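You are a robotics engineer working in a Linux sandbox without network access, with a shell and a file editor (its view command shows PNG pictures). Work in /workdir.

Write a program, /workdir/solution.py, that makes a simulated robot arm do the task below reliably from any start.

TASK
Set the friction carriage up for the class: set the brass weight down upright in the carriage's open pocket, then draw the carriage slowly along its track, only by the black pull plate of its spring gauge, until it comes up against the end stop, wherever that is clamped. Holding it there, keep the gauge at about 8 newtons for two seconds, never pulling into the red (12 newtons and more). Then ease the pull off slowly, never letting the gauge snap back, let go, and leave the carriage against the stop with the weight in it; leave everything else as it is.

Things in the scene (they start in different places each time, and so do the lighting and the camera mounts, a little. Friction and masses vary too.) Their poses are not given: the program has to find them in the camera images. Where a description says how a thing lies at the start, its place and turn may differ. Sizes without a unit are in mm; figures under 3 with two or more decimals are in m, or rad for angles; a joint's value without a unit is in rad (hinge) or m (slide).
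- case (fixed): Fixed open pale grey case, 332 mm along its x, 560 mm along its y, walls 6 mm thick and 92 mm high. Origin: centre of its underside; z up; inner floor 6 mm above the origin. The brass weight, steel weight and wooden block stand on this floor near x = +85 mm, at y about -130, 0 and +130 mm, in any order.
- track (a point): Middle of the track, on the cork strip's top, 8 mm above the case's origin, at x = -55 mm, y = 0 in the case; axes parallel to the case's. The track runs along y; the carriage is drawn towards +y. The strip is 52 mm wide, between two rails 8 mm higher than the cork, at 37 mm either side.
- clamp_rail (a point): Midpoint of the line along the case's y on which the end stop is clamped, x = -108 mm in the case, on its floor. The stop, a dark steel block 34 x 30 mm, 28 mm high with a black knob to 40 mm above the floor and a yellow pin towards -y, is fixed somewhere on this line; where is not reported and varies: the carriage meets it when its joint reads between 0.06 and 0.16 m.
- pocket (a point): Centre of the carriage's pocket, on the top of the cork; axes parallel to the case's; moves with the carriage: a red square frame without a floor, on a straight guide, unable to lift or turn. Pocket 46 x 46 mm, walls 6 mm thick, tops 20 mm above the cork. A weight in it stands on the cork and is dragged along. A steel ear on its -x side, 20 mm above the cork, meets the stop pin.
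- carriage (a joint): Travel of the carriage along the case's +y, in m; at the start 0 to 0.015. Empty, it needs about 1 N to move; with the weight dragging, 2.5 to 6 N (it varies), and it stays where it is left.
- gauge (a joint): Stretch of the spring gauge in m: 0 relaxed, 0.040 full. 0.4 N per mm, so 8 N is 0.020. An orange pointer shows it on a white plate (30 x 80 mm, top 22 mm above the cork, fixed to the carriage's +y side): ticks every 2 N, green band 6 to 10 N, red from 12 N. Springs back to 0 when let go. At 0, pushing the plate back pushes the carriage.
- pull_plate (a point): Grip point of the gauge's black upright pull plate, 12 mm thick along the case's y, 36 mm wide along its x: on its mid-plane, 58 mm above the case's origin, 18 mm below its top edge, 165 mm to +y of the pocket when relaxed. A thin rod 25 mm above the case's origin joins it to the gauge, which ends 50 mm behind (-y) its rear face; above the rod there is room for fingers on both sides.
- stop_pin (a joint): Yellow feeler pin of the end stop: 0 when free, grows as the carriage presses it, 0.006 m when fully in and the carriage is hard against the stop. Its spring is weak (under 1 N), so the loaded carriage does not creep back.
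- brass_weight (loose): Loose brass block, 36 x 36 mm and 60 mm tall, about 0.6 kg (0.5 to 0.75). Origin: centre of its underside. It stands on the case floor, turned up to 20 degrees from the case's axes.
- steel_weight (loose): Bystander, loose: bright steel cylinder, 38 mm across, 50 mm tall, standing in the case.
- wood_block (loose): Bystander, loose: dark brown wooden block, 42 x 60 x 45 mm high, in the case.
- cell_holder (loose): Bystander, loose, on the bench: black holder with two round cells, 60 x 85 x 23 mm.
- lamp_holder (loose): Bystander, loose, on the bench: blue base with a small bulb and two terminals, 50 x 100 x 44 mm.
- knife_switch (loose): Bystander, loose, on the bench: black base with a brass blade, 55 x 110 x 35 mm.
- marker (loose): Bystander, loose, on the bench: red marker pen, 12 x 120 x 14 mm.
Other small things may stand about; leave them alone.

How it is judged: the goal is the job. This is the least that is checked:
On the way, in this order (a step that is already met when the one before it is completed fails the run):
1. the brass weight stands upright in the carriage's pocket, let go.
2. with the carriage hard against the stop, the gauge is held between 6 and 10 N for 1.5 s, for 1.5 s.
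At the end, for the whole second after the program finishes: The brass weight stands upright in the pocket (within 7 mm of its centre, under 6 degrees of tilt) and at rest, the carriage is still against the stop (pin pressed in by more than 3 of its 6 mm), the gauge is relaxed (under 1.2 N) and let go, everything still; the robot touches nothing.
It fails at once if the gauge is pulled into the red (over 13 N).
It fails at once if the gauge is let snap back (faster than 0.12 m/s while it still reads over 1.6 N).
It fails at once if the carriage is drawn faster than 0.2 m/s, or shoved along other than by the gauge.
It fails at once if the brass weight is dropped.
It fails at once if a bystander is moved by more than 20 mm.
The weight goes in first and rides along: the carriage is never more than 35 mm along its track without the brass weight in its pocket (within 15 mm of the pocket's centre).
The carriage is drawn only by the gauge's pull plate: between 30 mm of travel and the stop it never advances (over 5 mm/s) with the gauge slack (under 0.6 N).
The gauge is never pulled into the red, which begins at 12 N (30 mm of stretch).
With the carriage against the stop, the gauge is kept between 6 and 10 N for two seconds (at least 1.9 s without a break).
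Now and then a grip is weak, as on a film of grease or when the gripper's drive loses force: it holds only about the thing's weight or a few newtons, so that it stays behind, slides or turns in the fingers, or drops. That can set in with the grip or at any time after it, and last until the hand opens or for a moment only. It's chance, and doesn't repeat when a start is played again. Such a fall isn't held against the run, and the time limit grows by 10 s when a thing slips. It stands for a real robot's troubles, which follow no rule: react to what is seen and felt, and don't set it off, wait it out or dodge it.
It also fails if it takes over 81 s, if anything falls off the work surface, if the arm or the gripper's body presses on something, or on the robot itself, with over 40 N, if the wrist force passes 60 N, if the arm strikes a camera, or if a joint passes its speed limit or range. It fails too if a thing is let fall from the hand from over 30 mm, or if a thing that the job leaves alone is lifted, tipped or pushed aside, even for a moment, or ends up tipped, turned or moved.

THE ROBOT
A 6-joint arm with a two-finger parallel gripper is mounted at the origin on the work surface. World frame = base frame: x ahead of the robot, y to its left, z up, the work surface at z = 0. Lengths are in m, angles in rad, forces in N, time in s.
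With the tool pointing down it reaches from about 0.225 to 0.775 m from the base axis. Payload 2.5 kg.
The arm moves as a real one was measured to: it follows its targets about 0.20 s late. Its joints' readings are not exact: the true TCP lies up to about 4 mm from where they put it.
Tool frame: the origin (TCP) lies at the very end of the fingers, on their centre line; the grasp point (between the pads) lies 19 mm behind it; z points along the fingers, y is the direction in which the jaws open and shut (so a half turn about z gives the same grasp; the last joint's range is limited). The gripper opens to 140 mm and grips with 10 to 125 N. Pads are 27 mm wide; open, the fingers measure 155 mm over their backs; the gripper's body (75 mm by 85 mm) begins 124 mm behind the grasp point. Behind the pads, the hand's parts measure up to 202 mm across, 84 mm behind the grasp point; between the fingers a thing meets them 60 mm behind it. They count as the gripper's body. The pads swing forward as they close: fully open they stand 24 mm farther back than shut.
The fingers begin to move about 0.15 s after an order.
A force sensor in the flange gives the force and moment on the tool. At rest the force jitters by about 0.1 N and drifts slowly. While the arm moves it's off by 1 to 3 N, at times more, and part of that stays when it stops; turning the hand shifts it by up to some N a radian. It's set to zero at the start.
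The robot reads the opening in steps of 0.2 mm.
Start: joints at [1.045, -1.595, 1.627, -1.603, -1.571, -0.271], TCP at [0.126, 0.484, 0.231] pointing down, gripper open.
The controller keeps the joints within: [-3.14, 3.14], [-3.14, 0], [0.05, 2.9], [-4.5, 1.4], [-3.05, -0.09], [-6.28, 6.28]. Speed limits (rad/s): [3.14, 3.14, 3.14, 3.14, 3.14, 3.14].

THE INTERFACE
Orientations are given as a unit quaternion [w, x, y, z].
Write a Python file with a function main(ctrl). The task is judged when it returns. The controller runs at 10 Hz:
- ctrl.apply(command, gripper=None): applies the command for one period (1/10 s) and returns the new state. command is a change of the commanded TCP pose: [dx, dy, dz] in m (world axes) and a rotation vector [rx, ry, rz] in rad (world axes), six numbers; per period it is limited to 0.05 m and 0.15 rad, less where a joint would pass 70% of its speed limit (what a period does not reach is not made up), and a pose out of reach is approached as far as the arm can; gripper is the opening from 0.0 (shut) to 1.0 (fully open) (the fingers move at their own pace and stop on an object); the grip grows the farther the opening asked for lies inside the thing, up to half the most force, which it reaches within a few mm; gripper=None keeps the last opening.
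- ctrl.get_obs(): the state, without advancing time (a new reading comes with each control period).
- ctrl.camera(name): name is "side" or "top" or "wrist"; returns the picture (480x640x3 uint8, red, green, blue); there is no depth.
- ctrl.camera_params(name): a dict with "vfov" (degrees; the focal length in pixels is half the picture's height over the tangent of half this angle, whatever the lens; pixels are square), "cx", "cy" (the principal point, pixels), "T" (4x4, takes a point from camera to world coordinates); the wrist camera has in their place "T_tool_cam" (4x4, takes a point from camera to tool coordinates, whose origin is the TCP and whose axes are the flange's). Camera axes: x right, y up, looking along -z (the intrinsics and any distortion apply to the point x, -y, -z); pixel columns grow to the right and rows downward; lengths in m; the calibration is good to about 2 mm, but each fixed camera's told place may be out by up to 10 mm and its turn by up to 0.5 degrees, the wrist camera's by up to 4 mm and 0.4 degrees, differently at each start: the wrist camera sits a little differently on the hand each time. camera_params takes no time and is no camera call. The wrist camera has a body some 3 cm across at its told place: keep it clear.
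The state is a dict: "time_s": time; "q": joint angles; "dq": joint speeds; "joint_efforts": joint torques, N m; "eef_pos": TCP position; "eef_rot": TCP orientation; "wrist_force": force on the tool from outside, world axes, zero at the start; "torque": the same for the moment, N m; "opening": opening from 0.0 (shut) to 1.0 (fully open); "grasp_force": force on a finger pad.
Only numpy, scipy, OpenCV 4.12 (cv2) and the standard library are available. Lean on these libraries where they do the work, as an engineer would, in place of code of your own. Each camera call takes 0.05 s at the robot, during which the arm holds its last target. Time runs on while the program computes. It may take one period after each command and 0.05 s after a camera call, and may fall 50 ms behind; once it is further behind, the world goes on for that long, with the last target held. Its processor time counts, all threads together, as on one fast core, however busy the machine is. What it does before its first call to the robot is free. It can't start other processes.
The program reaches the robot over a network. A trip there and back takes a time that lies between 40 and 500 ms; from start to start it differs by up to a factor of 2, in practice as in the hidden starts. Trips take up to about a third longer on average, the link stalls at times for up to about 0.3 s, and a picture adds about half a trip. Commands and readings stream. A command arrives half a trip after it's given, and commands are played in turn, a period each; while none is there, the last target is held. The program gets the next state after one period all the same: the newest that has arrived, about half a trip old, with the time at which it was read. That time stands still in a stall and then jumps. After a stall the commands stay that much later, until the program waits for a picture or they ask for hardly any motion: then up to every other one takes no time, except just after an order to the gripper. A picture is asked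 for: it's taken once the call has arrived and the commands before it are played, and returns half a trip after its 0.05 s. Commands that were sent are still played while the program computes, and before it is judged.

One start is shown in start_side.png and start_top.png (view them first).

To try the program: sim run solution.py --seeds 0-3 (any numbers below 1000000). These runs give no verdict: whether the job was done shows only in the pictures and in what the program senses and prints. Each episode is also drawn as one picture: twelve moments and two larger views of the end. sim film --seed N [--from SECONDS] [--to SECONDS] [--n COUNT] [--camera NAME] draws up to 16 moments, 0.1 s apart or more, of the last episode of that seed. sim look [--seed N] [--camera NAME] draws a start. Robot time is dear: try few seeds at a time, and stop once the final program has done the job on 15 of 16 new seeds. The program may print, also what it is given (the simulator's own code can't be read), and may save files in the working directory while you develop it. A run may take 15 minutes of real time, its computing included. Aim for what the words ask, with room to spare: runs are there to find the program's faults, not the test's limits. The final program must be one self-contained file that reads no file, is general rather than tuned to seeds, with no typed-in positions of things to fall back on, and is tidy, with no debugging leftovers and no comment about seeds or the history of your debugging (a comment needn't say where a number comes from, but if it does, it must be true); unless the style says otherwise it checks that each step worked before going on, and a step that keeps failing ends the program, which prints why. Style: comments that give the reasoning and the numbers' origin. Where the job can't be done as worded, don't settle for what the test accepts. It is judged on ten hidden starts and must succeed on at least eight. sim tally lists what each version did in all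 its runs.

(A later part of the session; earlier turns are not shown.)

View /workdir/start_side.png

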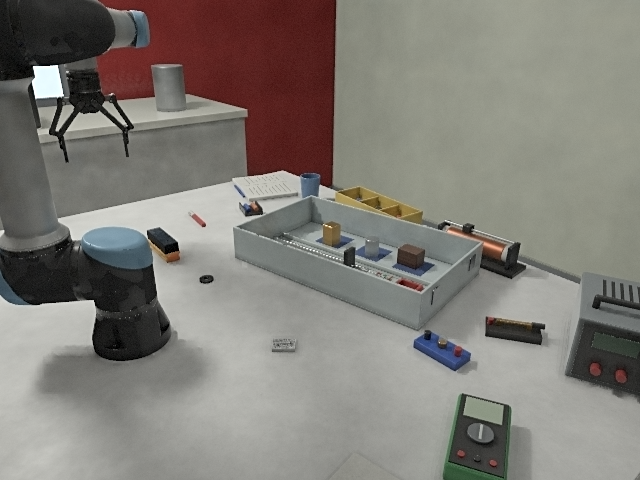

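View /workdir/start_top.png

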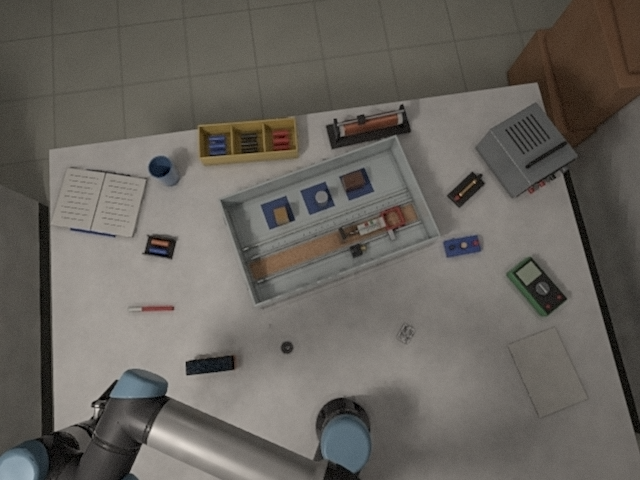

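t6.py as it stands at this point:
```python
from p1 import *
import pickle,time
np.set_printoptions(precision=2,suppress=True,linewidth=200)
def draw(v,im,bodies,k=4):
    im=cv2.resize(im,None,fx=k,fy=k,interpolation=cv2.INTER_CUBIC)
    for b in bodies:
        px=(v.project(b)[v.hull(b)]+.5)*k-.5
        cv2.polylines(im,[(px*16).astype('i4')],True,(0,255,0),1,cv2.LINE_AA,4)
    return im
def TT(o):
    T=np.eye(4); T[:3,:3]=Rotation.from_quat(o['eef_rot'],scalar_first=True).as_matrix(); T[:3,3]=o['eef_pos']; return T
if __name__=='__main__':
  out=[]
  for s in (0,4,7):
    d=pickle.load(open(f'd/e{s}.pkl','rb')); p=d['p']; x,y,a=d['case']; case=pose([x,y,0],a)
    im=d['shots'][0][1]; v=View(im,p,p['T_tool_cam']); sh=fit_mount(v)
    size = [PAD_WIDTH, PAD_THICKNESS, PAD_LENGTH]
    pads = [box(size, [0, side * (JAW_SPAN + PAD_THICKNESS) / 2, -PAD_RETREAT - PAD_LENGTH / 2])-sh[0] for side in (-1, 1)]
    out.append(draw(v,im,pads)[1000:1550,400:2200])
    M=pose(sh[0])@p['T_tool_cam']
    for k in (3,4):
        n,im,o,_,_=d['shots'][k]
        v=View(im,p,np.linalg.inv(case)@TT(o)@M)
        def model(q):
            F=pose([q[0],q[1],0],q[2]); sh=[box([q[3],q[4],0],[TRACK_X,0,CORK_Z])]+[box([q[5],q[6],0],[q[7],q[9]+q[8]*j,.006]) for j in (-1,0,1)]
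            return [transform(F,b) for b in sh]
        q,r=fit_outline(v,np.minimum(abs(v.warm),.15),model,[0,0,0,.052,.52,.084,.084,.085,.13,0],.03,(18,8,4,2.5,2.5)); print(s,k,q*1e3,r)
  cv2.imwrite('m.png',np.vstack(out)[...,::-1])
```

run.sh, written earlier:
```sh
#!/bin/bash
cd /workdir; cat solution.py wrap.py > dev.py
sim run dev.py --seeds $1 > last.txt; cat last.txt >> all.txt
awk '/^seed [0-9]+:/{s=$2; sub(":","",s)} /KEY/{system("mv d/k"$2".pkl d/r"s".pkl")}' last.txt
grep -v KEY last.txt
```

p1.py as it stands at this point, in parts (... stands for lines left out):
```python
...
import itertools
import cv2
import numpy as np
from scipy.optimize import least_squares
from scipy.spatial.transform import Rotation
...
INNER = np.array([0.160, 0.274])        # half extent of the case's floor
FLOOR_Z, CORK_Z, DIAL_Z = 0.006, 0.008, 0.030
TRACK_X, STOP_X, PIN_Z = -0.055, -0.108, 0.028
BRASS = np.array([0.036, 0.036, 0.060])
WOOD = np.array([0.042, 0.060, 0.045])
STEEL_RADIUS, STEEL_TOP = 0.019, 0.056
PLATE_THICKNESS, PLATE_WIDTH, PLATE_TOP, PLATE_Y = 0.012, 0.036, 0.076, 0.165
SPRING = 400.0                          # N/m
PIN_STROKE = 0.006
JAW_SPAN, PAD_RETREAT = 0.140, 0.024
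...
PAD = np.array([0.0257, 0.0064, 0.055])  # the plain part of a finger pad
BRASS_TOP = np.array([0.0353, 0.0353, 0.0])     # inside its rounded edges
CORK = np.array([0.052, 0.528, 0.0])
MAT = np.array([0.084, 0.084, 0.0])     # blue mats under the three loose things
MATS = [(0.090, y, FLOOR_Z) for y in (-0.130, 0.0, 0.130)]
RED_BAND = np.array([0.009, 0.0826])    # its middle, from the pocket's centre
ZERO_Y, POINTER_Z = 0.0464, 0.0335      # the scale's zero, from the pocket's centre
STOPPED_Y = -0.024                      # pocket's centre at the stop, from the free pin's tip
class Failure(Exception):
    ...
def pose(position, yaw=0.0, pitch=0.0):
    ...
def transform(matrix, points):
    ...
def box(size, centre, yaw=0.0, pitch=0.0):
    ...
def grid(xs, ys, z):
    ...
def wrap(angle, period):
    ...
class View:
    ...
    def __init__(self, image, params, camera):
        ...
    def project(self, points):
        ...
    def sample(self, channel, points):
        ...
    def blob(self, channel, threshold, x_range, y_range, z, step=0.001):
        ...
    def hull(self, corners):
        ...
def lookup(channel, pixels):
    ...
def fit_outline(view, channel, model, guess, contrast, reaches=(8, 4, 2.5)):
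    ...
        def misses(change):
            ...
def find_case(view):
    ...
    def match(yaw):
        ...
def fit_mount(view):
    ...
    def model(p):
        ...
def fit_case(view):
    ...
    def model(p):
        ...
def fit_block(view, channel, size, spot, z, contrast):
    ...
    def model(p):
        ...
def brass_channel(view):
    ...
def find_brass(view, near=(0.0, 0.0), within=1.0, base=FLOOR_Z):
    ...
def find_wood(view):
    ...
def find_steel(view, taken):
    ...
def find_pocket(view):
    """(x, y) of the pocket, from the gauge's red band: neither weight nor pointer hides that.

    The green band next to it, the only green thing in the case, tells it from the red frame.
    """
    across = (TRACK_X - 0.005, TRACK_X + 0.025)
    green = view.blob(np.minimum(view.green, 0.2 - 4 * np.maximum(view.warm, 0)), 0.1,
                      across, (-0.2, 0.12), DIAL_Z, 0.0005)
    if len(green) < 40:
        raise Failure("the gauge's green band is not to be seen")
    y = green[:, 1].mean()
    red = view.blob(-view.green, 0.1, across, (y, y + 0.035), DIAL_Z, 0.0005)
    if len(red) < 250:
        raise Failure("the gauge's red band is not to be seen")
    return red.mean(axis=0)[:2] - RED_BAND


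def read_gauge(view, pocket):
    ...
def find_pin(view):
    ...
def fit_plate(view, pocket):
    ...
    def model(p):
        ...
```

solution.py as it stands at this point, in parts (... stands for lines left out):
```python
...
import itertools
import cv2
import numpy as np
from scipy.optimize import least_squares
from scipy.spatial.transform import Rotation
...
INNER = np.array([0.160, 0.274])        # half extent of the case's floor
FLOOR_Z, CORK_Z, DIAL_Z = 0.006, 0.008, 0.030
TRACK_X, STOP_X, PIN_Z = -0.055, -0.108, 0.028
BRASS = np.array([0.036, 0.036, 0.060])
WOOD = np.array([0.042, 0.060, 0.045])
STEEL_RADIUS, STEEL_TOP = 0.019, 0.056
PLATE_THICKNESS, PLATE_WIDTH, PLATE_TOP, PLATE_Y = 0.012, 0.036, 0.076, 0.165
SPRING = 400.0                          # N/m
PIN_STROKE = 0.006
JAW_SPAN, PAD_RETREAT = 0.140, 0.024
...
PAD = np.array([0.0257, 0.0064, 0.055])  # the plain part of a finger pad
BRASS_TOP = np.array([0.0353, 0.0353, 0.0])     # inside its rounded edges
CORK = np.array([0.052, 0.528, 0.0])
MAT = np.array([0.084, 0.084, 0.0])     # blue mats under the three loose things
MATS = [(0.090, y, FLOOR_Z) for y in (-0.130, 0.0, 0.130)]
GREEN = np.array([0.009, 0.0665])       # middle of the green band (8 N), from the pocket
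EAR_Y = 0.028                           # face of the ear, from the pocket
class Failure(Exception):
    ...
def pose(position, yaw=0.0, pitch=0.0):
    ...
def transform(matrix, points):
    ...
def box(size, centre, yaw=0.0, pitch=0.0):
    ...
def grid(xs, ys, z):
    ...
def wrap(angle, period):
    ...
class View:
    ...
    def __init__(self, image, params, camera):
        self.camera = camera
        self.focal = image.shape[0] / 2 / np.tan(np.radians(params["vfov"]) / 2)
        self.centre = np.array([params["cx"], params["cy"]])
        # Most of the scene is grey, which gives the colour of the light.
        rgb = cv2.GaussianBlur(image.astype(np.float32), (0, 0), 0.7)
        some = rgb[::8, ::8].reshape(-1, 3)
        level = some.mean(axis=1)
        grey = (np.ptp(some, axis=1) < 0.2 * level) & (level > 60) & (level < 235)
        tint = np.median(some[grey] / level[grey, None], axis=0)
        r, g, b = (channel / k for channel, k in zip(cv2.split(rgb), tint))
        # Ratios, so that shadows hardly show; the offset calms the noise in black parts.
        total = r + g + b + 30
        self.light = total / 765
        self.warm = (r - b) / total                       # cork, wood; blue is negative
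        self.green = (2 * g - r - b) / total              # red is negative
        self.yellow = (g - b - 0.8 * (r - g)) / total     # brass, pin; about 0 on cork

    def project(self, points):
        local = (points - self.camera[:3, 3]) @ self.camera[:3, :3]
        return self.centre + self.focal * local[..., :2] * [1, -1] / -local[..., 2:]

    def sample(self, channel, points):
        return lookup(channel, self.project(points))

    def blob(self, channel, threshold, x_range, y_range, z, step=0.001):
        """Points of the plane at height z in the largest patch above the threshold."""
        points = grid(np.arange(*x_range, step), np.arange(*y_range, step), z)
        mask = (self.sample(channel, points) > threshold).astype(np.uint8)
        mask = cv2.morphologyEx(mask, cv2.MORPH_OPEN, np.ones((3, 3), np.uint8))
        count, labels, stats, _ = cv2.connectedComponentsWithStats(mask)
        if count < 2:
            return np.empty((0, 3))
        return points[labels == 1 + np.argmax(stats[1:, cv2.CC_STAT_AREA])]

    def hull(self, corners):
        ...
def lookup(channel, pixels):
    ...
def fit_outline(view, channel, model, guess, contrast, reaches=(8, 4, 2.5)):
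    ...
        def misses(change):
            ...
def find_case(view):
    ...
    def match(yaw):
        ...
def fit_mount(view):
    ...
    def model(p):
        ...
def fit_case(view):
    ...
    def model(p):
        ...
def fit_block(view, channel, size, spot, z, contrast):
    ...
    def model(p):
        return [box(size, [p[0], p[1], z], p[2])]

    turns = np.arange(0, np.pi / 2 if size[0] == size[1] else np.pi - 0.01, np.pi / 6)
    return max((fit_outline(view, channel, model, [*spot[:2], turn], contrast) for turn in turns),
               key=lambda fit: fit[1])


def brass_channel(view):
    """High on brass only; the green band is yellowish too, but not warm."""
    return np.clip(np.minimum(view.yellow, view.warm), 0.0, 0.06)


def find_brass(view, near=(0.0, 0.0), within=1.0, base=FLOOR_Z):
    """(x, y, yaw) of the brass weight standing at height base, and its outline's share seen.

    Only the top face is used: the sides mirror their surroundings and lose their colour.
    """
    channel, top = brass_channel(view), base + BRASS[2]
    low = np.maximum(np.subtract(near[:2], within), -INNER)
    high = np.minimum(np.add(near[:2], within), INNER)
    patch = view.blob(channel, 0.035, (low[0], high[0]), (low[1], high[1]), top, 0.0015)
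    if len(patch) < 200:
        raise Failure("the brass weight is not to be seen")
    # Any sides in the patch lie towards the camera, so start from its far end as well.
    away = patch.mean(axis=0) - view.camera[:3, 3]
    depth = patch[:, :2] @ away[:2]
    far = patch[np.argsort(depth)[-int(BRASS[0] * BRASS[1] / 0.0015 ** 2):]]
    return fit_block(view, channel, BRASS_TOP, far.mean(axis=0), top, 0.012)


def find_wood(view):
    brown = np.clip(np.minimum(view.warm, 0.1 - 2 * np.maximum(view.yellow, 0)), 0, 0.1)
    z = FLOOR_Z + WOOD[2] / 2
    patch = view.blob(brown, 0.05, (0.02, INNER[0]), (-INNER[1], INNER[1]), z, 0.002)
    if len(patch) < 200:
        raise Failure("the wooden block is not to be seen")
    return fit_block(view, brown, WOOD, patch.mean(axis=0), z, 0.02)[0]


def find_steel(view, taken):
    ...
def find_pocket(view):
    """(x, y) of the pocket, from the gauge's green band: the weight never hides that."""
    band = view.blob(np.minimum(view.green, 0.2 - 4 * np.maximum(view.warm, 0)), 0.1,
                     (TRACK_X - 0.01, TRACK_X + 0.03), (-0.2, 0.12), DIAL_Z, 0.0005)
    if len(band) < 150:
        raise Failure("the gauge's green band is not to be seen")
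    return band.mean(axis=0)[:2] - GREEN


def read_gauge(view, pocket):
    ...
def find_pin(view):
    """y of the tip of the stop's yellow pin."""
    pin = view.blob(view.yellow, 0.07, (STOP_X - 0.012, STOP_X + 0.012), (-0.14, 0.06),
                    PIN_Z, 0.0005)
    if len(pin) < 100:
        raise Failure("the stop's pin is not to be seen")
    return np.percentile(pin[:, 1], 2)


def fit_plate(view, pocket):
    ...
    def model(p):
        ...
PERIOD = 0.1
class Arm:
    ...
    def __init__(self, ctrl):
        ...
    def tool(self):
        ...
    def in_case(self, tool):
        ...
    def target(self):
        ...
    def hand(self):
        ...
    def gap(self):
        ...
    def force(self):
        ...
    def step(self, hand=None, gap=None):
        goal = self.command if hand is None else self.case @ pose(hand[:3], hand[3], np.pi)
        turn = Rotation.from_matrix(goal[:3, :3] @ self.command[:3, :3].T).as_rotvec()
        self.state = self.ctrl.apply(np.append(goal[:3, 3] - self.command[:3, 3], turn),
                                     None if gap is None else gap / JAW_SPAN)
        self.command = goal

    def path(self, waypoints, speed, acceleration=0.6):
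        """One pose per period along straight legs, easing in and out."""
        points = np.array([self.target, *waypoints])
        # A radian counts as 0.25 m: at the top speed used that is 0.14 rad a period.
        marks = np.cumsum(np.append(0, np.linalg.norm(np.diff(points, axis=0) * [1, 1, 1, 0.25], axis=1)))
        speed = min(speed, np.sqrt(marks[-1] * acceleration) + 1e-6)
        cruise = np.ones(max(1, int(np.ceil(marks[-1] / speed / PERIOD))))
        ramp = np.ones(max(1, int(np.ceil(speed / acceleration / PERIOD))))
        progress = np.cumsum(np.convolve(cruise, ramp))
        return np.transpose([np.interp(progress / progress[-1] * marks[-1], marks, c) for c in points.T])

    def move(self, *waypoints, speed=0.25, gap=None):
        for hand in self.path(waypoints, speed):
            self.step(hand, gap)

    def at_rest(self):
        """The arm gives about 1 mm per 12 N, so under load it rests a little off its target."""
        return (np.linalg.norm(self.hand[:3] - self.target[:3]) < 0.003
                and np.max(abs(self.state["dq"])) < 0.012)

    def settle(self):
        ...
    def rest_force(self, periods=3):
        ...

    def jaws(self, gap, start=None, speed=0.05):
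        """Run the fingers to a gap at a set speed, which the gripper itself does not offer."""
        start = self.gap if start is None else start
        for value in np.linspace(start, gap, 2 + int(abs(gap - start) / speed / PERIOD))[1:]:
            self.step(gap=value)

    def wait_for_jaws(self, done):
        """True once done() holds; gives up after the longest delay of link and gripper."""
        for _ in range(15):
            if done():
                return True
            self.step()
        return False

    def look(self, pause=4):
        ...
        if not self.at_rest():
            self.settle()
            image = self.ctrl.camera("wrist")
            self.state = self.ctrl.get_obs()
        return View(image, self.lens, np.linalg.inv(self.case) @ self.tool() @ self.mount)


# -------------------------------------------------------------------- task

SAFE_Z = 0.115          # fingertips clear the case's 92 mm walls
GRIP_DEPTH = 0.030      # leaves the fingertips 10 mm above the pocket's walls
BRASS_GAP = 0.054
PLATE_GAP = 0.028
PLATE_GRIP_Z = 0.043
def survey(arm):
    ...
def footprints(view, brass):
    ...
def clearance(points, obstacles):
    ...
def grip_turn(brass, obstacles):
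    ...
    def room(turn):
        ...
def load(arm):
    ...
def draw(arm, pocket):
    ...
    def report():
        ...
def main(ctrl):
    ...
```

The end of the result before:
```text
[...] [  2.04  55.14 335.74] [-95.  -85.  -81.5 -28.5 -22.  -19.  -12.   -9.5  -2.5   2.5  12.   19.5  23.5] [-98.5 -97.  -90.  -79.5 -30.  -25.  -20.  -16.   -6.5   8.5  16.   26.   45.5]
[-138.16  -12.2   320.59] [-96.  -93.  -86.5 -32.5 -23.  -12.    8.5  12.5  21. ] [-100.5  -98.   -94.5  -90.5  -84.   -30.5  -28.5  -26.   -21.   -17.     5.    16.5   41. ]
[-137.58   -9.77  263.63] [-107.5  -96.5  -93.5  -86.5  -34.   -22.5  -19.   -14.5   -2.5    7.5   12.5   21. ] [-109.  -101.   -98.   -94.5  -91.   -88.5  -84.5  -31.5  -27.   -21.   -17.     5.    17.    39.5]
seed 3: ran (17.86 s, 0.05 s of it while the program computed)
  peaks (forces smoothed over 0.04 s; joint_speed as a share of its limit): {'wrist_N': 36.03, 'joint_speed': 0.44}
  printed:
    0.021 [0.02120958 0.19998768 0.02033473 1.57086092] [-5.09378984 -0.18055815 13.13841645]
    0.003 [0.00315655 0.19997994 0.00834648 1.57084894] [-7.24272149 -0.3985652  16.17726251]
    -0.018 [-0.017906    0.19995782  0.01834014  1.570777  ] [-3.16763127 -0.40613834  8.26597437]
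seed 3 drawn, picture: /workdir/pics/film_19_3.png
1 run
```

```bash
cd /workdir; python3 - <<'E'
s=open('p1.py').read()
s=s.replace('''    return fit_block(view, channel, BRASS_TOP, far.mean(axis=0), top, 0.012)
''','''    return fit_block(view, channel, BRASS_TOP, far.mean(axis=0), top, 0.012)


def gauge_brass(view, near, base):
    """(x, y, yaw, base) of the brass weight and the share seen; the top's size gives the height."""
    (x, y, yaw), _ = find_brass(view, near, 0.05, base)
    return fit_outline(view, brass_channel(view),
                       lambda p: [box(BRASS_TOP, [p[0], p[1], p[3] + BRASS[2]], p[2])],
                       [x, y, yaw, base], 0.012, (6, 3, 2))
''')
open('p1.py','w').write(s)
s=open('p2.py').read()
s=s[:s.index("# -------------------------------------------------------------------- task")]
s=s.replace('''    def move(self, *waypoints, speed=0.25, gap=None):
        for hand in self.path(waypoints, speed):
            self.step(hand, gap)
''','''    def move(self, *waypoints, speed=0.25, acceleration=0.6, gap=None, watch=lambda: None):
        """Follow the waypoints; watch() runs every period and may raise to break off."""
        for hand in self.path(waypoints, speed, acceleration):
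            self.step(hand, gap)
            watch()

    def shift(self, y=0.0, z=0.0, **options):
        self.move(self.target + [0, y, z, 0], **options)

    def rise(self, z):
        self.shift(z=max(z - self.target[2], 0.0), speed=0.15)
''').replace("speed, acceleration=0.6):\n        \"\"\"One","speed, acceleration):\n        \"\"\"One")
s=s.replace("def wait_for_jaws","def wait_until")
s+='''# ------------------------------------------------------- loading the weight

SAFE_Z = 0.115          # fingertips clear the case's 92 mm walls
GRIP_DEPTH = 0.030      # leaves the fingertips 10 mm above the pocket's walls
BRASS_GAP = 0.054       # 9 mm of play on either side
LANE_X = 0.003          # free strip between the pull plate and the bystanders
CARRY_Z = 0.038         # the weight's underside: low, but 10 mm above the pocket's walls


def survey(arm):
    """Look at the whole case from above, fingers shut out of the way, and refine its frame."""
    arm.move([0.095, 0.0, 0.25, 0.0], speed=0.35, gap=0.0)
    view = arm.look()
    correction = fit_case(view)
    arm.case = arm.case @ correction
    view.camera = np.linalg.inv(correction) @ view.camera
    return view


def footprints(view, brass):
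    """Outlines of the two bystanders on the floor."""
    wood = find_wood(view)
    steel = find_steel(view, [brass, wood])
    angles = np.linspace(0, 2 * np.pi, 24, endpoint=False)
    shapes = [box(WOOD, [*wood[:2], 0], wood[2])[:, :2],
              steel + STEEL_RADIUS * np.transpose([np.cos(angles), np.sin(angles)])]
    return [cv2.convexHull(shape.astype(np.float32)) for shape in shapes]


def clearance(points, obstacles):
    return min(-cv2.pointPolygonTest(shape, point, True) for shape in obstacles for point in points)


def grip_turn(brass, obstacles):
    """The turn of the hand for gripping a pair of faces that have room for the fingers."""
    def room(turn):
        def hand_part(half_span):
            part = grid(np.linspace(-0.0135, 0.0135, 5), [-half_span, half_span], 0.0)
            return transform(pose([*brass[:2], 0], turn), part).reshape(-1, 3)[:, :2]

        # The knuckles stand out 31 mm from the pads, but pass just above the walls' tops,
        # so they may overhang a little.
        pads, knuckles = hand_part(BRASS_GAP / 2 + 0.009), hand_part(BRASS_GAP / 2 + 0.031)
        return min(clearance(pads, obstacles), np.min(INNER - abs(pads)),
                   np.min(INNER - abs(knuckles)) + 0.015)

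    nearest = wrap(brass[2], np.pi / 2)
    other = nearest - np.copysign(np.pi / 2, nearest)
    turn = nearest if room(nearest) > min(0.015, room(other)) else other
    print("room", room(nearest), room(other), turn)
    if room(turn) < 0.002:
        raise Failure("there is no room for the fingers beside the brass weight")
    return turn


def pick(arm, brass, obstacles):
    """Grip the weight; returns the force reading of the empty hand."""
    turn = grip_turn(brass, obstacles)
    arm.move([*brass[:2], SAFE_Z, turn], gap=0.075)
    view = arm.look()
    brass, share = find_brass(view, brass, 0.05)
    print("hover", brass, share, gauge_brass(view, brass, FLOOR_Z))
    if share < 0.45:
        raise Failure("the brass weight is not standing upright")
    turn += wrap(brass[2] - turn, np.pi / 2)
    empty = arm.force

    def unobstructed():
        if arm.force[2] - empty[2] > 12:
            raise Failure("the fingers met something on the way down")

    arm.move([*brass[:2], 0.095, turn], [*brass[:2], FLOOR_Z + BRASS[2] - GRIP_DEPTH, turn],
             speed=0.07, gap=BRASS_GAP, watch=unobstructed)
    arm.settle()
    empty = arm.rest_force()
    arm.jaws(BRASS[0] - 0.008, speed=0.06)
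    if not arm.wait_until(lambda: arm.state["grasp_force"] > 30) or abs(arm.gap - BRASS[0]) > 0.004:
        raise Failure("the fingers have no firm hold of the brass weight")
    return empty


def lower(arm, empty, expected):
    """Lower the held weight until something else carries it, expected at that hand height.

    The target is kept only a little ahead of the reading, so that the contact force
    (12 N per mm) stays small however late the readings come.
    """
    while arm.force[2] - empty[2] < -1.5:
        height = arm.hand[2]
        if height < expected - 0.006:
            raise Failure("the weight does not touch down where it should")
        lead = 0.0025 if height > expected + 0.004 else 0.0008
        arm.step(arm.target - [0, 0, np.clip(arm.target[2] - height + lead, 0.0001, 0.0012), 0])
    print("touch", arm.hand[2] - expected)
    arm.shift(z=arm.hand[2] - arm.target[2])
    arm.rest_force()


def release(arm):
    arm.jaws(BRASS_GAP)
    arm.wait_until(lambda: arm.gap > BRASS_GAP - 0.008)


def carry(arm, empty, pocket, obstacles):
    """Bring the weight over the pocket, by the lane and from the side."""
    def held():
        if arm.gap < BRASS[0] - 0.005:
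            raise Failure("the brass weight slipped out of the fingers")

    x, y, grip_z, turn = arm.target
    route = np.array([[x, y], [LANE_X, y], [LANE_X, pocket[1]]])
    line = np.concatenate([np.linspace(a, b, 20) for a, b in zip(route, route[1:])])
    roomy = clearance(line, obstacles) > np.hypot(*BRASS[:2]) / 2 + 0.005
    z = grip_z - FLOOR_Z + (CARRY_Z if roomy else STEEL_TOP + 0.01)
    arm.shift(z=z - grip_z, speed=0.08)
    view = arm.look()
    held()
    print("lifted", roomy, arm.force - empty, gauge_brass(view, arm.hand, arm.hand[2] - GRIP_DEPTH), arm.hand)
    arm.move([LANE_X, y, z, turn], [LANE_X, pocket[1], z, 0], [*pocket, z, 0], speed=0.18, watch=held)
    view = arm.look()
    held()
    pocket = find_pocket(view)
    print("over", pocket, arm.force - empty, gauge_brass(view, arm.hand, arm.hand[2] - GRIP_DEPTH), arm.hand)
    arm.move([*pocket, arm.target[2], 0])
    lower(arm, empty, grip_z + CORK_Z - FLOOR_Z)
    return pocket


def weight_in_pocket(view, pocket):
    brass, share = find_brass(view, pocket, 0.05, CORK_Z)
    print("in pocket", brass[:2] - pocket, share)
    return share > 0.45 and np.linalg.norm(brass[:2] - pocket) < 0.009


def load(arm):
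    """Set the brass weight down in the pocket; returns where the pocket is."""
    view = survey(arm)
    pocket = find_pocket(view)
    brass, share = find_brass(view)
    print("survey", pocket, brass, share)
    if np.linalg.norm(brass[:2] - pocket) > 0.02:
        obstacles = footprints(view, brass)
        try:
            pocket = carry(arm, pick(arm, brass, obstacles), pocket, obstacles)
        finally:
            release(arm)
            arm.rise(0.10)
    return pocket


# ----------------------------------------------------- drawing the carriage

PLATE_GAP = 0.028       # 8 mm of play on either side
PLATE_GRIP_Z = 0.043    # fingertips about 10 mm above the pointer's rod
HOLD_PULL, HOLD_TIME = 8.0, 2.2
SLACK_PULL = 0.6


def inspect(arm):
    """The pocket's place along the track, and the gauge's reading."""
    view = arm.look()
    pocket = find_pocket(view)
    print("gauge", arm.state["time_s"], pocket, read_gauge(view, pocket), arm.force, arm.gap, arm.state["grasp_force"])
    return pocket[1], read_gauge(view, pocket)


def over_plate(arm, pocket):
    """Look from right above the pull plate, where there is no parallax along the track."""
    arm.move([pocket[0], pocket[1] + PLATE_Y, 0.10, 0], gap=PLATE_GAP)
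    return arm.look()


def grip_plate(arm, view):
    """Close the fingers on the plate's two faces; returns the force reading without load."""
    pocket = find_pocket(view)
    (plate,), share = fit_plate(view, pocket)
    print("plate", plate - pocket[1], share)
    if share < 0.3 or abs(plate - pocket[1] - PLATE_Y) > 0.003:
        raise Failure("the pull plate is not to be seen where it should be")
    # 1 mm ahead: any error then stretches the gauge a little and does not shove the carriage.
    spot = [pocket[0], plate + 0.001]
    arm.move([*spot, 0.09, 0], [*spot, PLATE_GRIP_Z, 0], speed=0.08)
    arm.settle()
    rest = arm.rest_force()
    arm.jaws(PLATE_THICKNESS + 0.004)
    arm.jaws(PLATE_THICKNESS - 0.002, PLATE_THICKNESS + 0.004, speed=0.012)
    if not arm.wait_until(lambda: arm.state["grasp_force"] > 20):
        raise Failure("the fingers have no firm hold of the pull plate")
    return rest


def pull_and_hold(arm, rest, stop):
    """Draw the carriage until the pocket is at y = stop, and hold the pull there."""
    def guard():
        force = arm.force - rest
        if abs(arm.gap - PLATE_THICKNESS) > 0.003:
            raise Failure("the pull plate forces the fingers apart")
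        if -force[1] > 11.5 or np.hypot(force[0], force[2]) > 25:
            raise Failure(f"unexpected force on the hand: {np.round(force, 1)} N")

    # The force sensor is off by up to 3 N, too much for a band of +-2 N, so the travel is
    # planned from pictures, in legs that end short of the goal and get slower.
    y, pull = inspect(arm)
    for short, speed in ((0.020, 0.025), (0.004, 0.012)):
        travel = stop - y + (HOLD_PULL - pull) / SPRING - short
        if travel > 0:
            arm.shift(y=travel, speed=speed, acceleration=0.05, watch=guard)
            y, pull = inspect(arm)
    for _ in range(5):
        if abs(pull - HOLD_PULL) > 0.4:
            arm.shift(y=(HOLD_PULL - pull) / SPRING, speed=0.01, watch=guard)
            y, pull = inspect(arm)
            continue
        # Drag and pin together take under 7 N, so only the stop can hold against this pull.
        if abs(y - stop) > 0.005:
            raise Failure("the carriage is stuck away from the stop")
        start, before = arm.state["time_s"], y
        while arm.state["time_s"] < start + HOLD_TIME:
            arm.step()
            guard()
        y, pull = inspect(arm)
        if abs(pull - HOLD_PULL) < 1 and abs(y - before) < 0.001:
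            print(f"Held {pull:.1f} N against the stop.", y - stop)
            return y
    raise Failure("the gauge does not stay at 8 N")


def ease_off(arm):
    """Take the pull back slowly to next to nothing, then let go of the plate and rise."""
    for _ in range(5):
        _, pull = inspect(arm)
        if pull < SLACK_PULL + 0.4:
            break
        # Not quite to zero, where the plate would push the carriage off the stop.
        arm.shift(y=(SLACK_PULL - pull) / SPRING, speed=0.012, acceleration=0.05)
    # Slowly at first, so that the plate follows the rear finger and does not snap.
    arm.jaws(max(arm.gap, PLATE_THICKNESS) + 0.006, speed=0.015)
    arm.jaws(PLATE_GAP, PLATE_THICKNESS + 0.006)
    arm.wait_until(lambda: arm.gap > PLATE_GAP - 0.004)
    arm.rise(0.10)


def main(ctrl):
    try:
        arm = Arm(ctrl)
        pocket = load(arm)
        view = over_plate(arm, pocket)
        weight_in_pocket(view, find_pocket(view))
        stop = find_pin(view) + STOPPED_Y
        rest = grip_plate(arm, view)
        try:
            y = pull_and_hold(arm, rest, stop)
        finally:
            ease_off(arm)
        view = arm.look()
        pocket = find_pocket(view)
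        weight_in_pocket(view, pocket)
        print("end", pocket[1] - y, read_gauge(view, pocket))
    except Failure as reason:
        print(f"Stopped: {reason}.")
'''
open('p2.py','w').write(s)
E
cat p1.py p2.py > solution.py; ./run.sh 1,2,7,9
```

```text
seed 1: ran (5.21 s, 0.11 s of it while the program computed)
  peaks (forces smoothed over 0.04 s; joint_speed as a share of its limit): {'wrist_N': 0.65, 'joint_speed': 0.45}
  printed:
    Stopped: the brass weight is not to be seen.
seed 2: ran (12.02 s, 0.21 s of it while the program computed)
  peaks (forces smoothed over 0.04 s; joint_speed as a share of its limit): {'wrist_N': 7.63, 'joint_speed': 0.43}
  printed:
    survey [-0.0552 -0.1869] [0.0749 0.0328 1.3974] 0.9821428571428571
    room 0.049168671961217235 0.04066001072183141 -0.17339244393639497
    hover [ 0.0739  0.0324 -0.175 ] 0.925 (array([ 0.0746,  0.0323, -0.1714,  0.0035]), 0.9746835443037974)
    Stopped: the brass weight is not to be seen.
seed 7: ran (44.08 s, 0.14 s of it while the program computed)
  peaks (forces smoothed over 0.04 s; joint_speed as a share of its limit): {'wrist_N': 9.95, 'joint_speed': 0.43}
  printed:
    survey [-0.0553 -0.1958] [ 0.1075 -0.1578  0.7982] 0.5471698113207547
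    room 0.017339483072337694 0.016533485772663406 -0.7725904838922968
    hover [ 0.1079 -0.1615  0.7493] 0.5185185185185185 (array([ 0.1051, -0.1574,  0.8138,  0.0207]), 0.9882352941176471)
    lifted True [-0.045  -0.3654 -7.2416] (array([ 0.1054, -0.1593,  0.7913,  0.0415]), 0.8521739130434782) [ 0.1074 -0.1614  0.0672 -0.8215]
    over [-0.0582 -0.1961] [-2.103  -0.7031 -6.8346] (array([-0.059 , -0.1952,  0.0414,  0.0437]), 0.603448275862069) [-0.0558 -0.1957  0.0674 -0.    ]
    touch -0.00041927712848238013
    in pocket [-0.0011  0.0011] 0.7558139534883721
    plate 0.16503017924902572 0.8285714285714286
    gauge 24.4583 [-0.0572 -0.1956] 0.5529777468833539 [-5.3183  0.1042  1.3049] 0.011144000000000001 29.387853741645813
    gauge 30.8583 [-0.0564 -0.0673] 3.0211557768119226 [-1.2002 -2.3907  0.6249] 0.011144000000000001 29.188613891601562
    gauge 33.0583 [-0.0565 -0.0599] 6.419604113987157 [-1.0946 -6.1011  1.1519] 0.011144000000000001 29.147569835186005
    gauge 34.05 [-0.0564 -0.0598] 7.769300980805571 [-1.2234 -7.7102  1.3329] 0.011144000000000001 29.119499623775482
    gauge 36.8417 [-0.0564 -0.0598] 7.781734600339825 [-1.3624 -7.8241  1.3031] 0.011144000000000001 29.119581878185272
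    Held 7.8 N against the stop. -0.00042809920484652986
    gauge 37.45 [-0.0564 -0.0598] 7.785468261210078 [-1.2893 -7.8283  1.1953] 0.011144000000000001 29.119588136672974
    gauge 39.7333 [-0.0564 -0.0602] 1.198271929988016 [-0.7493 -0.2685  0.4947] 0.011144000000000001 29.51837182044983
    gauge 40.6417 [-0.0564 -0.0603] 0.7281875439880744 [-0.5309  0.2558  0.6218] 0.011144000000000001 29.544699490070343
    in pocket [-0.0009 -0.0034] 0.7586206896551724
    end -0.0002389704052219513 0.1834510411030984
seed 9: ran (12.48 s, 0.15 s of it while the program computed)
  peaks (forces smoothed over 0.04 s; joint_speed as a share of its limit): {'wrist_N': 5.81, 'joint_speed': 0.44}
  printed:
    survey [-0.0553 -0.181 ] [0.1069 0.2066 0.5939] 0.49056603773584906
    room 0.021792794235778568 0.012504163900831491 0.5939103282790006
    hover [0.1074 0.2045 0.5738] 0.5679012345679012 (array([0.104 , 0.2033, 0.5609, 0.0169]), 0.8928571428571429)
    Stopped: the brass weight is not to be seen.
seed 1 drawn, picture: /workdir/pics/film_23_1.png
seed 2 drawn, picture: /workdir/pics/film_23_2.png
seed 7 drawn, picture: /workdir/pics/film_23_7.png
seed 9 drawn, picture: /workdir/pics/film_23_9.png
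4 run
```

```bash
cd /workdir; cat > t12.py <<'E'
import sys; sys.argv+=[]
from solution import *
import pickle
rows=[]
for s,k in ((1,2),(2,4),(9,4),(7,3),(9,3)):
    d=pickle.load(open(f'd/r{s}.pkl','rb')); im,p,cam,o=d['views'][k]; v=View(im,p,cam)
    ch=cv2.cvtColor(np.clip(np.minimum(v.yellow,v.warm)/.08*255,0,255).astype('u1'),cv2.COLOR_GRAY2RGB)
    rows.append(np.vstack([cv2.resize(I[150:350,190:430] if s!=1 else I[150:350,100:340],None,fx=1.7,fy=1.7,interpolation=cv2.INTER_CUBIC) for I in (im,ch)]))
cv2.imwrite('m.png',np.hstack(rows)[...,::-1])
E
python3 t12.py
```

View /workdir/m.png

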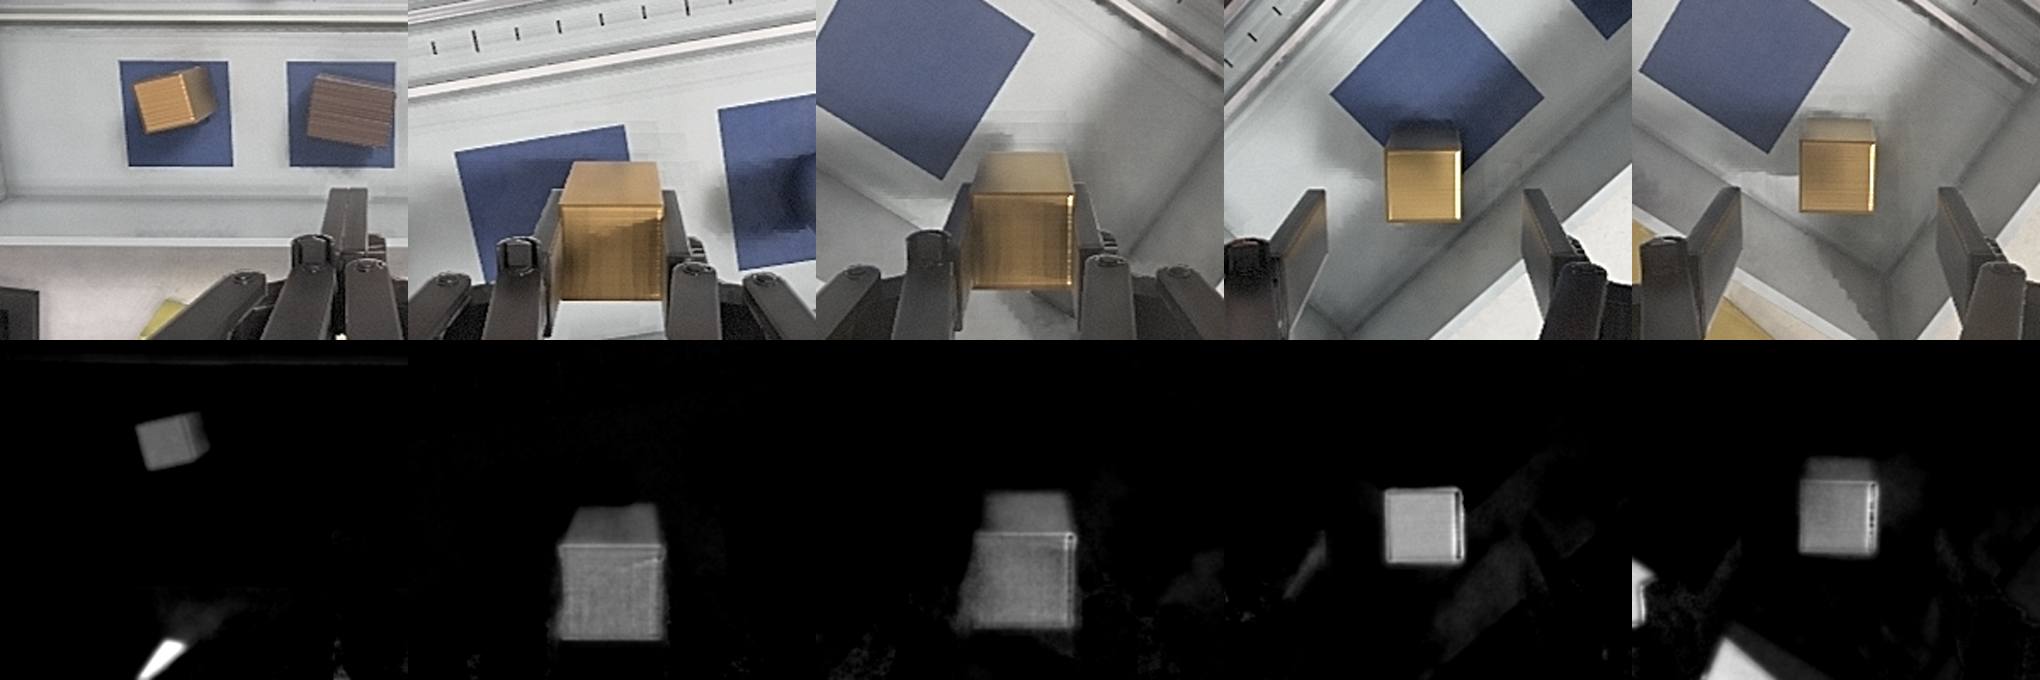

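```bash
cd /workdir; cat > t13.py <<'E'
from solution import *
import pickle
np.set_printoptions(precision=3,suppress=True,linewidth=200)
B={0:(.083,.056),1:(.085,-.125),2:(.074,.032),7:(.107,-.160),9:(.107,.205)}
for s in B:
    d=pickle.load(open(f'd/r{s}.pkl','rb'))
    for k in range(2,min(7,len(d['views']))):
        im,p,cam,o=d['views'][k]; v=View(im,p,cam)
        hue=(v.yellow+.8*v.warm)/1.8/np.maximum(v.warm,.02)
        m=(v.warm>.12)&(hue>.2); m=cv2.erode(m.astype('u1'),np.ones((5,5)))
        n,l,st,c=cv2.connectedComponentsWithStats(m)
        print(s,k,[ (tuple(c[i].astype(int).tolist()),np.percentile(hue[l==i],[10,50,90]).round(2).tolist(),round(float(np.median(v.warm[l==i])),2)) for i in range(1,n) if st[i,4]>250 and c[i][1]<320])
E
python3 t13.py
```

```text
0 2 [((417, 94), [0.42, 0.42, 0.43], 0.13), ((117, 100), [0.41, 0.42, 0.43], 0.13), ((162, 98), [0.35, 0.38, 0.39], 0.15), ((361, 214), [0.59, 0.6, 0.6], 0.18)]
0 3 [((38, 63), [0.35, 0.38, 0.39], 0.15), ((188, 56), [0.41, 0.42, 0.42], 0.14), ((399, 90), [0.41, 0.41, 0.42], 0.14), ((168, 95), [0.4, 0.41, 0.42], 0.14), ((109, 239), [0.29, 0.29, 0.3], 0.13), ((313, 256), [0.58, 0.58, 0.59], 0.18)]
0 4 [((380, 229), [0.41, 0.42, 0.43], 0.13), ((615, 247), [0.42, 0.43, 0.43], 0.13), ((310, 281), [0.36, 0.61, 0.62], 0.17), ((256, 260), [0.41, 0.43, 0.44], 0.13)]
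0 5 [((471, 243), [0.41, 0.42, 0.42], 0.14), ((98, 254), [0.34, 0.45, 0.59], 0.18), ((249, 229), [0.41, 0.42, 0.42], 0.14)]
0 6 [((449, 258), [0.41, 0.41, 0.42], 0.14), ((50, 279), [0.33, 0.51, 0.59], 0.19), ((256, 284), [0.41, 0.42, 0.42], 0.14)]
1 2 [((102, 101), [0.42, 0.43, 0.44], 0.14), ((144, 100), [0.35, 0.38, 0.4], 0.14), ((393, 102), [0.42, 0.42, 0.43], 0.13), ((197, 209), [0.54, 0.54, 0.54], 0.18)]
2 2 [((160, 88), [0.36, 0.38, 0.39], 0.15), ((117, 90), [0.41, 0.42, 0.43], 0.15), ((268, 77), [0.41, 0.42, 0.42], 0.15), ((399, 92), [0.41, 0.41, 0.42], 0.14), ((341, 201), [0.56, 0.56, 0.56], 0.19)]
2 3 [((375, 85), [0.4, 0.41, 0.41], 0.15), ((175, 100), [0.41, 0.41, 0.42], 0.15), ((42, 139), [0.37, 0.38, 0.39], 0.16), ((310, 256), [0.55, 0.55, 0.55], 0.19)]
2 4 [((385, 75), [0.4, 0.41, 0.42], 0.15), ((145, 93), [0.41, 0.41, 0.42], 0.15), ((6, 148), [0.37, 0.38, 0.39], 0.16), ((309, 288), [0.53, 0.55, 0.55], 0.19)]
7 2 [((411, 100), [0.42, 0.43, 0.43], 0.14), ((154, 100), [0.35, 0.38, 0.39], 0.15), ((115, 103), [0.41, 0.43, 0.43], 0.14), ((619, 99), [0.32, 0.32, 0.34], 0.23), ((247, 115), [0.42, 0.42, 0.43], 0.14), ((312, 217), [0.27, 0.28, 0.29], 0.13), ((182, 241), [0.6, 0.6, 0.6], 0.18)]
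7 3 [((233, 13), [0.42, 0.43, 0.43], 0.14), ((248, 59), [0.42, 0.42, 0.43], 0.14), ((427, 92), [0.27, 0.28, 0.29], 0.13), ((145, 140), [0.37, 0.39, 0.4], 0.15), ((567, 213), [0.78, 0.79, 0.8], 0.17), ((115, 182), [0.41, 0.42, 0.44], 0.14), ((626, 225), [0.72, 0.74, 0.76], 0.19), ((600, 301), [0.55, 0.66, 0.7], 0.25), ((305, 259), [0.6, 0.6, 0.6], 0.18)]
7 4 [((221, 51), [0.42, 0.42, 0.43], 0.14), ((442, 65), [0.27, 0.28, 0.29], 0.14), ((113, 143), [0.38, 0.39, 0.4], 0.15), ((584, 236), [0.78, 0.78, 0.79], 0.17), ((82, 195), [0.41, 0.42, 0.43], 0.14), ((303, 292), [0.59, 0.59, 0.6], 0.18)]
7 5 [((305, 278), [0.29, 0.63, 0.64], 0.17)]
7 6 [((103, 253), [0.3, 0.58, 0.6], 0.19), ((244, 226), [0.41, 0.43, 0.44], 0.14), ((485, 244), [0.42, 0.43, 0.43], 0.14)]
9 2 [((456, 85), [0.42, 0.43, 0.44], 0.13), ((485, 224), [0.59, 0.59, 0.61], 0.16)]
9 3 [((364, 51), [0.42, 0.43, 0.44], 0.13), ((310, 253), [0.57, 0.58, 0.59], 0.15), ((149, 318), [0.65, 0.67, 0.69], 0.16)]
9 4 [((400, 56), [0.42, 0.43, 0.44], 0.14), ((312, 290), [0.55, 0.56, 0.57], 0.15)]
```

```bash
cd /workdir; python3 - <<'E'
s=open('p1.py').read()
a=s.index("        self.warm ="); b=s.index("    def project")
s=s[:a]+'''        self.warm = (r - b) / total                         # cork, wood, brass; blue is negative
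        self.green = (2 * g - r - b) / total                # red is negative
        # Of warm things; measured: wood 0.3, cork 0.42, brass 0.54 to 0.64, the pin over 0.8.
        self.hue = np.where(self.warm > 0.07, (g - b) / np.maximum(r - b, 1), 0)
        # No ratio, so that blur does not shift the brass weight's edges.
        self.gold = (g - b - 0.6 * (r - g)) / 255

'''+s[b:]
a=s.index("def brass_channel"); b=s.index("def find_brass")
s=s[:a]+s[b:]
s=s.replace("    channel, top = brass_channel(view), base + BRASS[2]\n","    top = base + BRASS[2]\n")
s=s.replace("view.blob(channel, 0.035, (low[0], high[0]), (low[1], high[1]), top, 0.0015)","view.blob((view.hue > 0.48) & (view.hue < 0.74), *zip(low, high), top, 0.0015)")
s=s.replace("fit_block(view, channel, BRASS_TOP","fit_block(view, view.gold, BRASS_TOP").replace("brass_channel(view)","view.gold")
s=s.replace('''    def blob(self, channel, threshold, x_range, y_range, z, step=0.001):
        """Points of the plane at height z in the largest patch above the threshold."""''','''    def blob(self, chosen, x_range, y_range, z, step=0.0005):
        """Points of the plane at height z in the largest patch of chosen pixels."""''')
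s=s.replace("(self.sample(channel, points) > threshold)","(self.sample(chosen.astype(np.float32), points) > 0.5)")
a=s.index("    brown = "); b=s.index("    if len(patch) < 200:\n        raise Failure(\"the wooden")
s=s[:a]+'''    z = FLOOR_Z + WOOD[2] / 2
    patch = view.blob((view.hue > 0.1) & (view.hue < 0.4), (0.02, INNER[0]), (-INNER[1], INNER[1]), z, 0.002)
'''+s[b:]
s=s.replace("fit_block(view, brown, WOOD","fit_block(view, np.clip(view.warm, 0, 0.1), WOOD")
s=s.replace('''view.blob(np.minimum(view.green, 0.2 - 4 * np.maximum(view.warm, 0)), 0.1,
                      across, (-0.2, 0.12), DIAL_Z, 0.0005)''','view.blob((view.green > 0.1) & (view.warm < 0.03), across, (-0.2, 0.12), DIAL_Z)')
s=s.replace("view.blob(-view.green, 0.1, across, (y, y + 0.035), DIAL_Z, 0.0005)","view.blob(view.green < -0.1, across, (y, y + 0.035), DIAL_Z)")
s=s.replace('''view.blob(view.yellow, 0.07, (STOP_X - 0.012, STOP_X + 0.012), (-0.14, 0.06),
                    PIN_Z, 0.0005)''','''view.blob((view.hue > 0.65) & (view.warm > 0.11), (STOP_X - 0.012, STOP_X + 0.012),
                    (-0.14, 0.06), PIN_Z)''')
open('p1.py','w').write(s)
E
cat p1.py p2.py > solution.py
cat > t14.py <<'E'
from t6 import draw
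from solution import *
import pickle,sys
np.set_printoptions(precision=1,suppress=True,linewidth=200)
out=[]
for s in map(int,sys.argv[1:]):
    d=pickle.load(open(f'd/r{s}.pkl','rb')); C=d['case']
    for k in range(2,len(d['views'])):
        im,p,cam,o=d['views'][k]; v=View(im,p,cam); h=(o['eef_pos']-C[:3,3])@C[:3,:3]
        if 33<o['opening']*140<37: near,base=h,h[2]-.03
        elif k==2: near,base=find_brass(v)[0],.006; W=find_wood(v); print('wood',W*[1e3,1e3,57.3],'steel',find_steel(v,[near,W])*1e3)
        elif k==3: near,base=h,.006
        elif h[2]>.09: near,base=find_pocket(v),.008; print('pin',find_pin(v)*1e3 if k<8 else '')
        else: continue
        b,r=find_brass(v,near,.05,base); g,r2=gauge_brass(v,near,base)
        print(s,k,'near',near[:2]*1e3,round(base*1e3,1),'fit',b*[1e3,1e3,57.3],round(r,2),'free',g*[1e3,1e3,57.3,1e3],round(r2,2))
        bx=box(BRASS_TOP,[*b[:2],base+.06],b[2]); u,w=(v.project(bx).mean(0)*3).astype(int); u=max(u,140)
        out.append(draw(v,im,[bx],3)[w-160:w+120,u-140:u+140])
while len(out)%7: out.append(out[0]*0)
cv2.imwrite('m.png',np.vstack([np.hstack(out[i:i+7]) for i in range(0,len(out),7)])[...,::-1])
E
python3 t14.py 0 1 2 7 9
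```

View /workdir/m.png

```text
wood [  89.9 -118.2  177.3] steel [ 91.5 -13.5]
0 2 near [84.  55.8] 6.0 fit [84.  55.8  6.9] 1.0 free [82.2 54.6  6.9 16.3] 1.0
0 3 near [83.8 55.5] 6.0 fit [83.4 56.4  6.3] 1.0 free [82.4 56.4  6.5  9.6] 1.0
0 4 near [ -55.9 -181.8] 45.4 fit [ -55.6 -180.8    1.5] 0.69 free [ -57.6 -180.5    0.7   50.1] 0.92
pin -31.99999999999992
0 5 near [ -56.2 -181. ] 8.0 fit [ -56.4 -180.4   89.6] 0.99 free [ -57.2 -178.7   89.9   10.6] 0.99
Traceback (most recent call last):
  File "/workdir/t14.py", line 11, in <module>
    elif k==2: near,base=find_brass(v)[0],.006; W=find_wood(v); print('wood',W*[1e3,1e3,57.3],'steel',find_steel(v,[near,W])*1e3)
                                                  ~~~~~~~~~^^^
  File "/workdir/solution.py", line 269, in find_wood
    raise Failure("the wooden block is not to be seen")
solution.Failure: the wooden block is not to be seen
```

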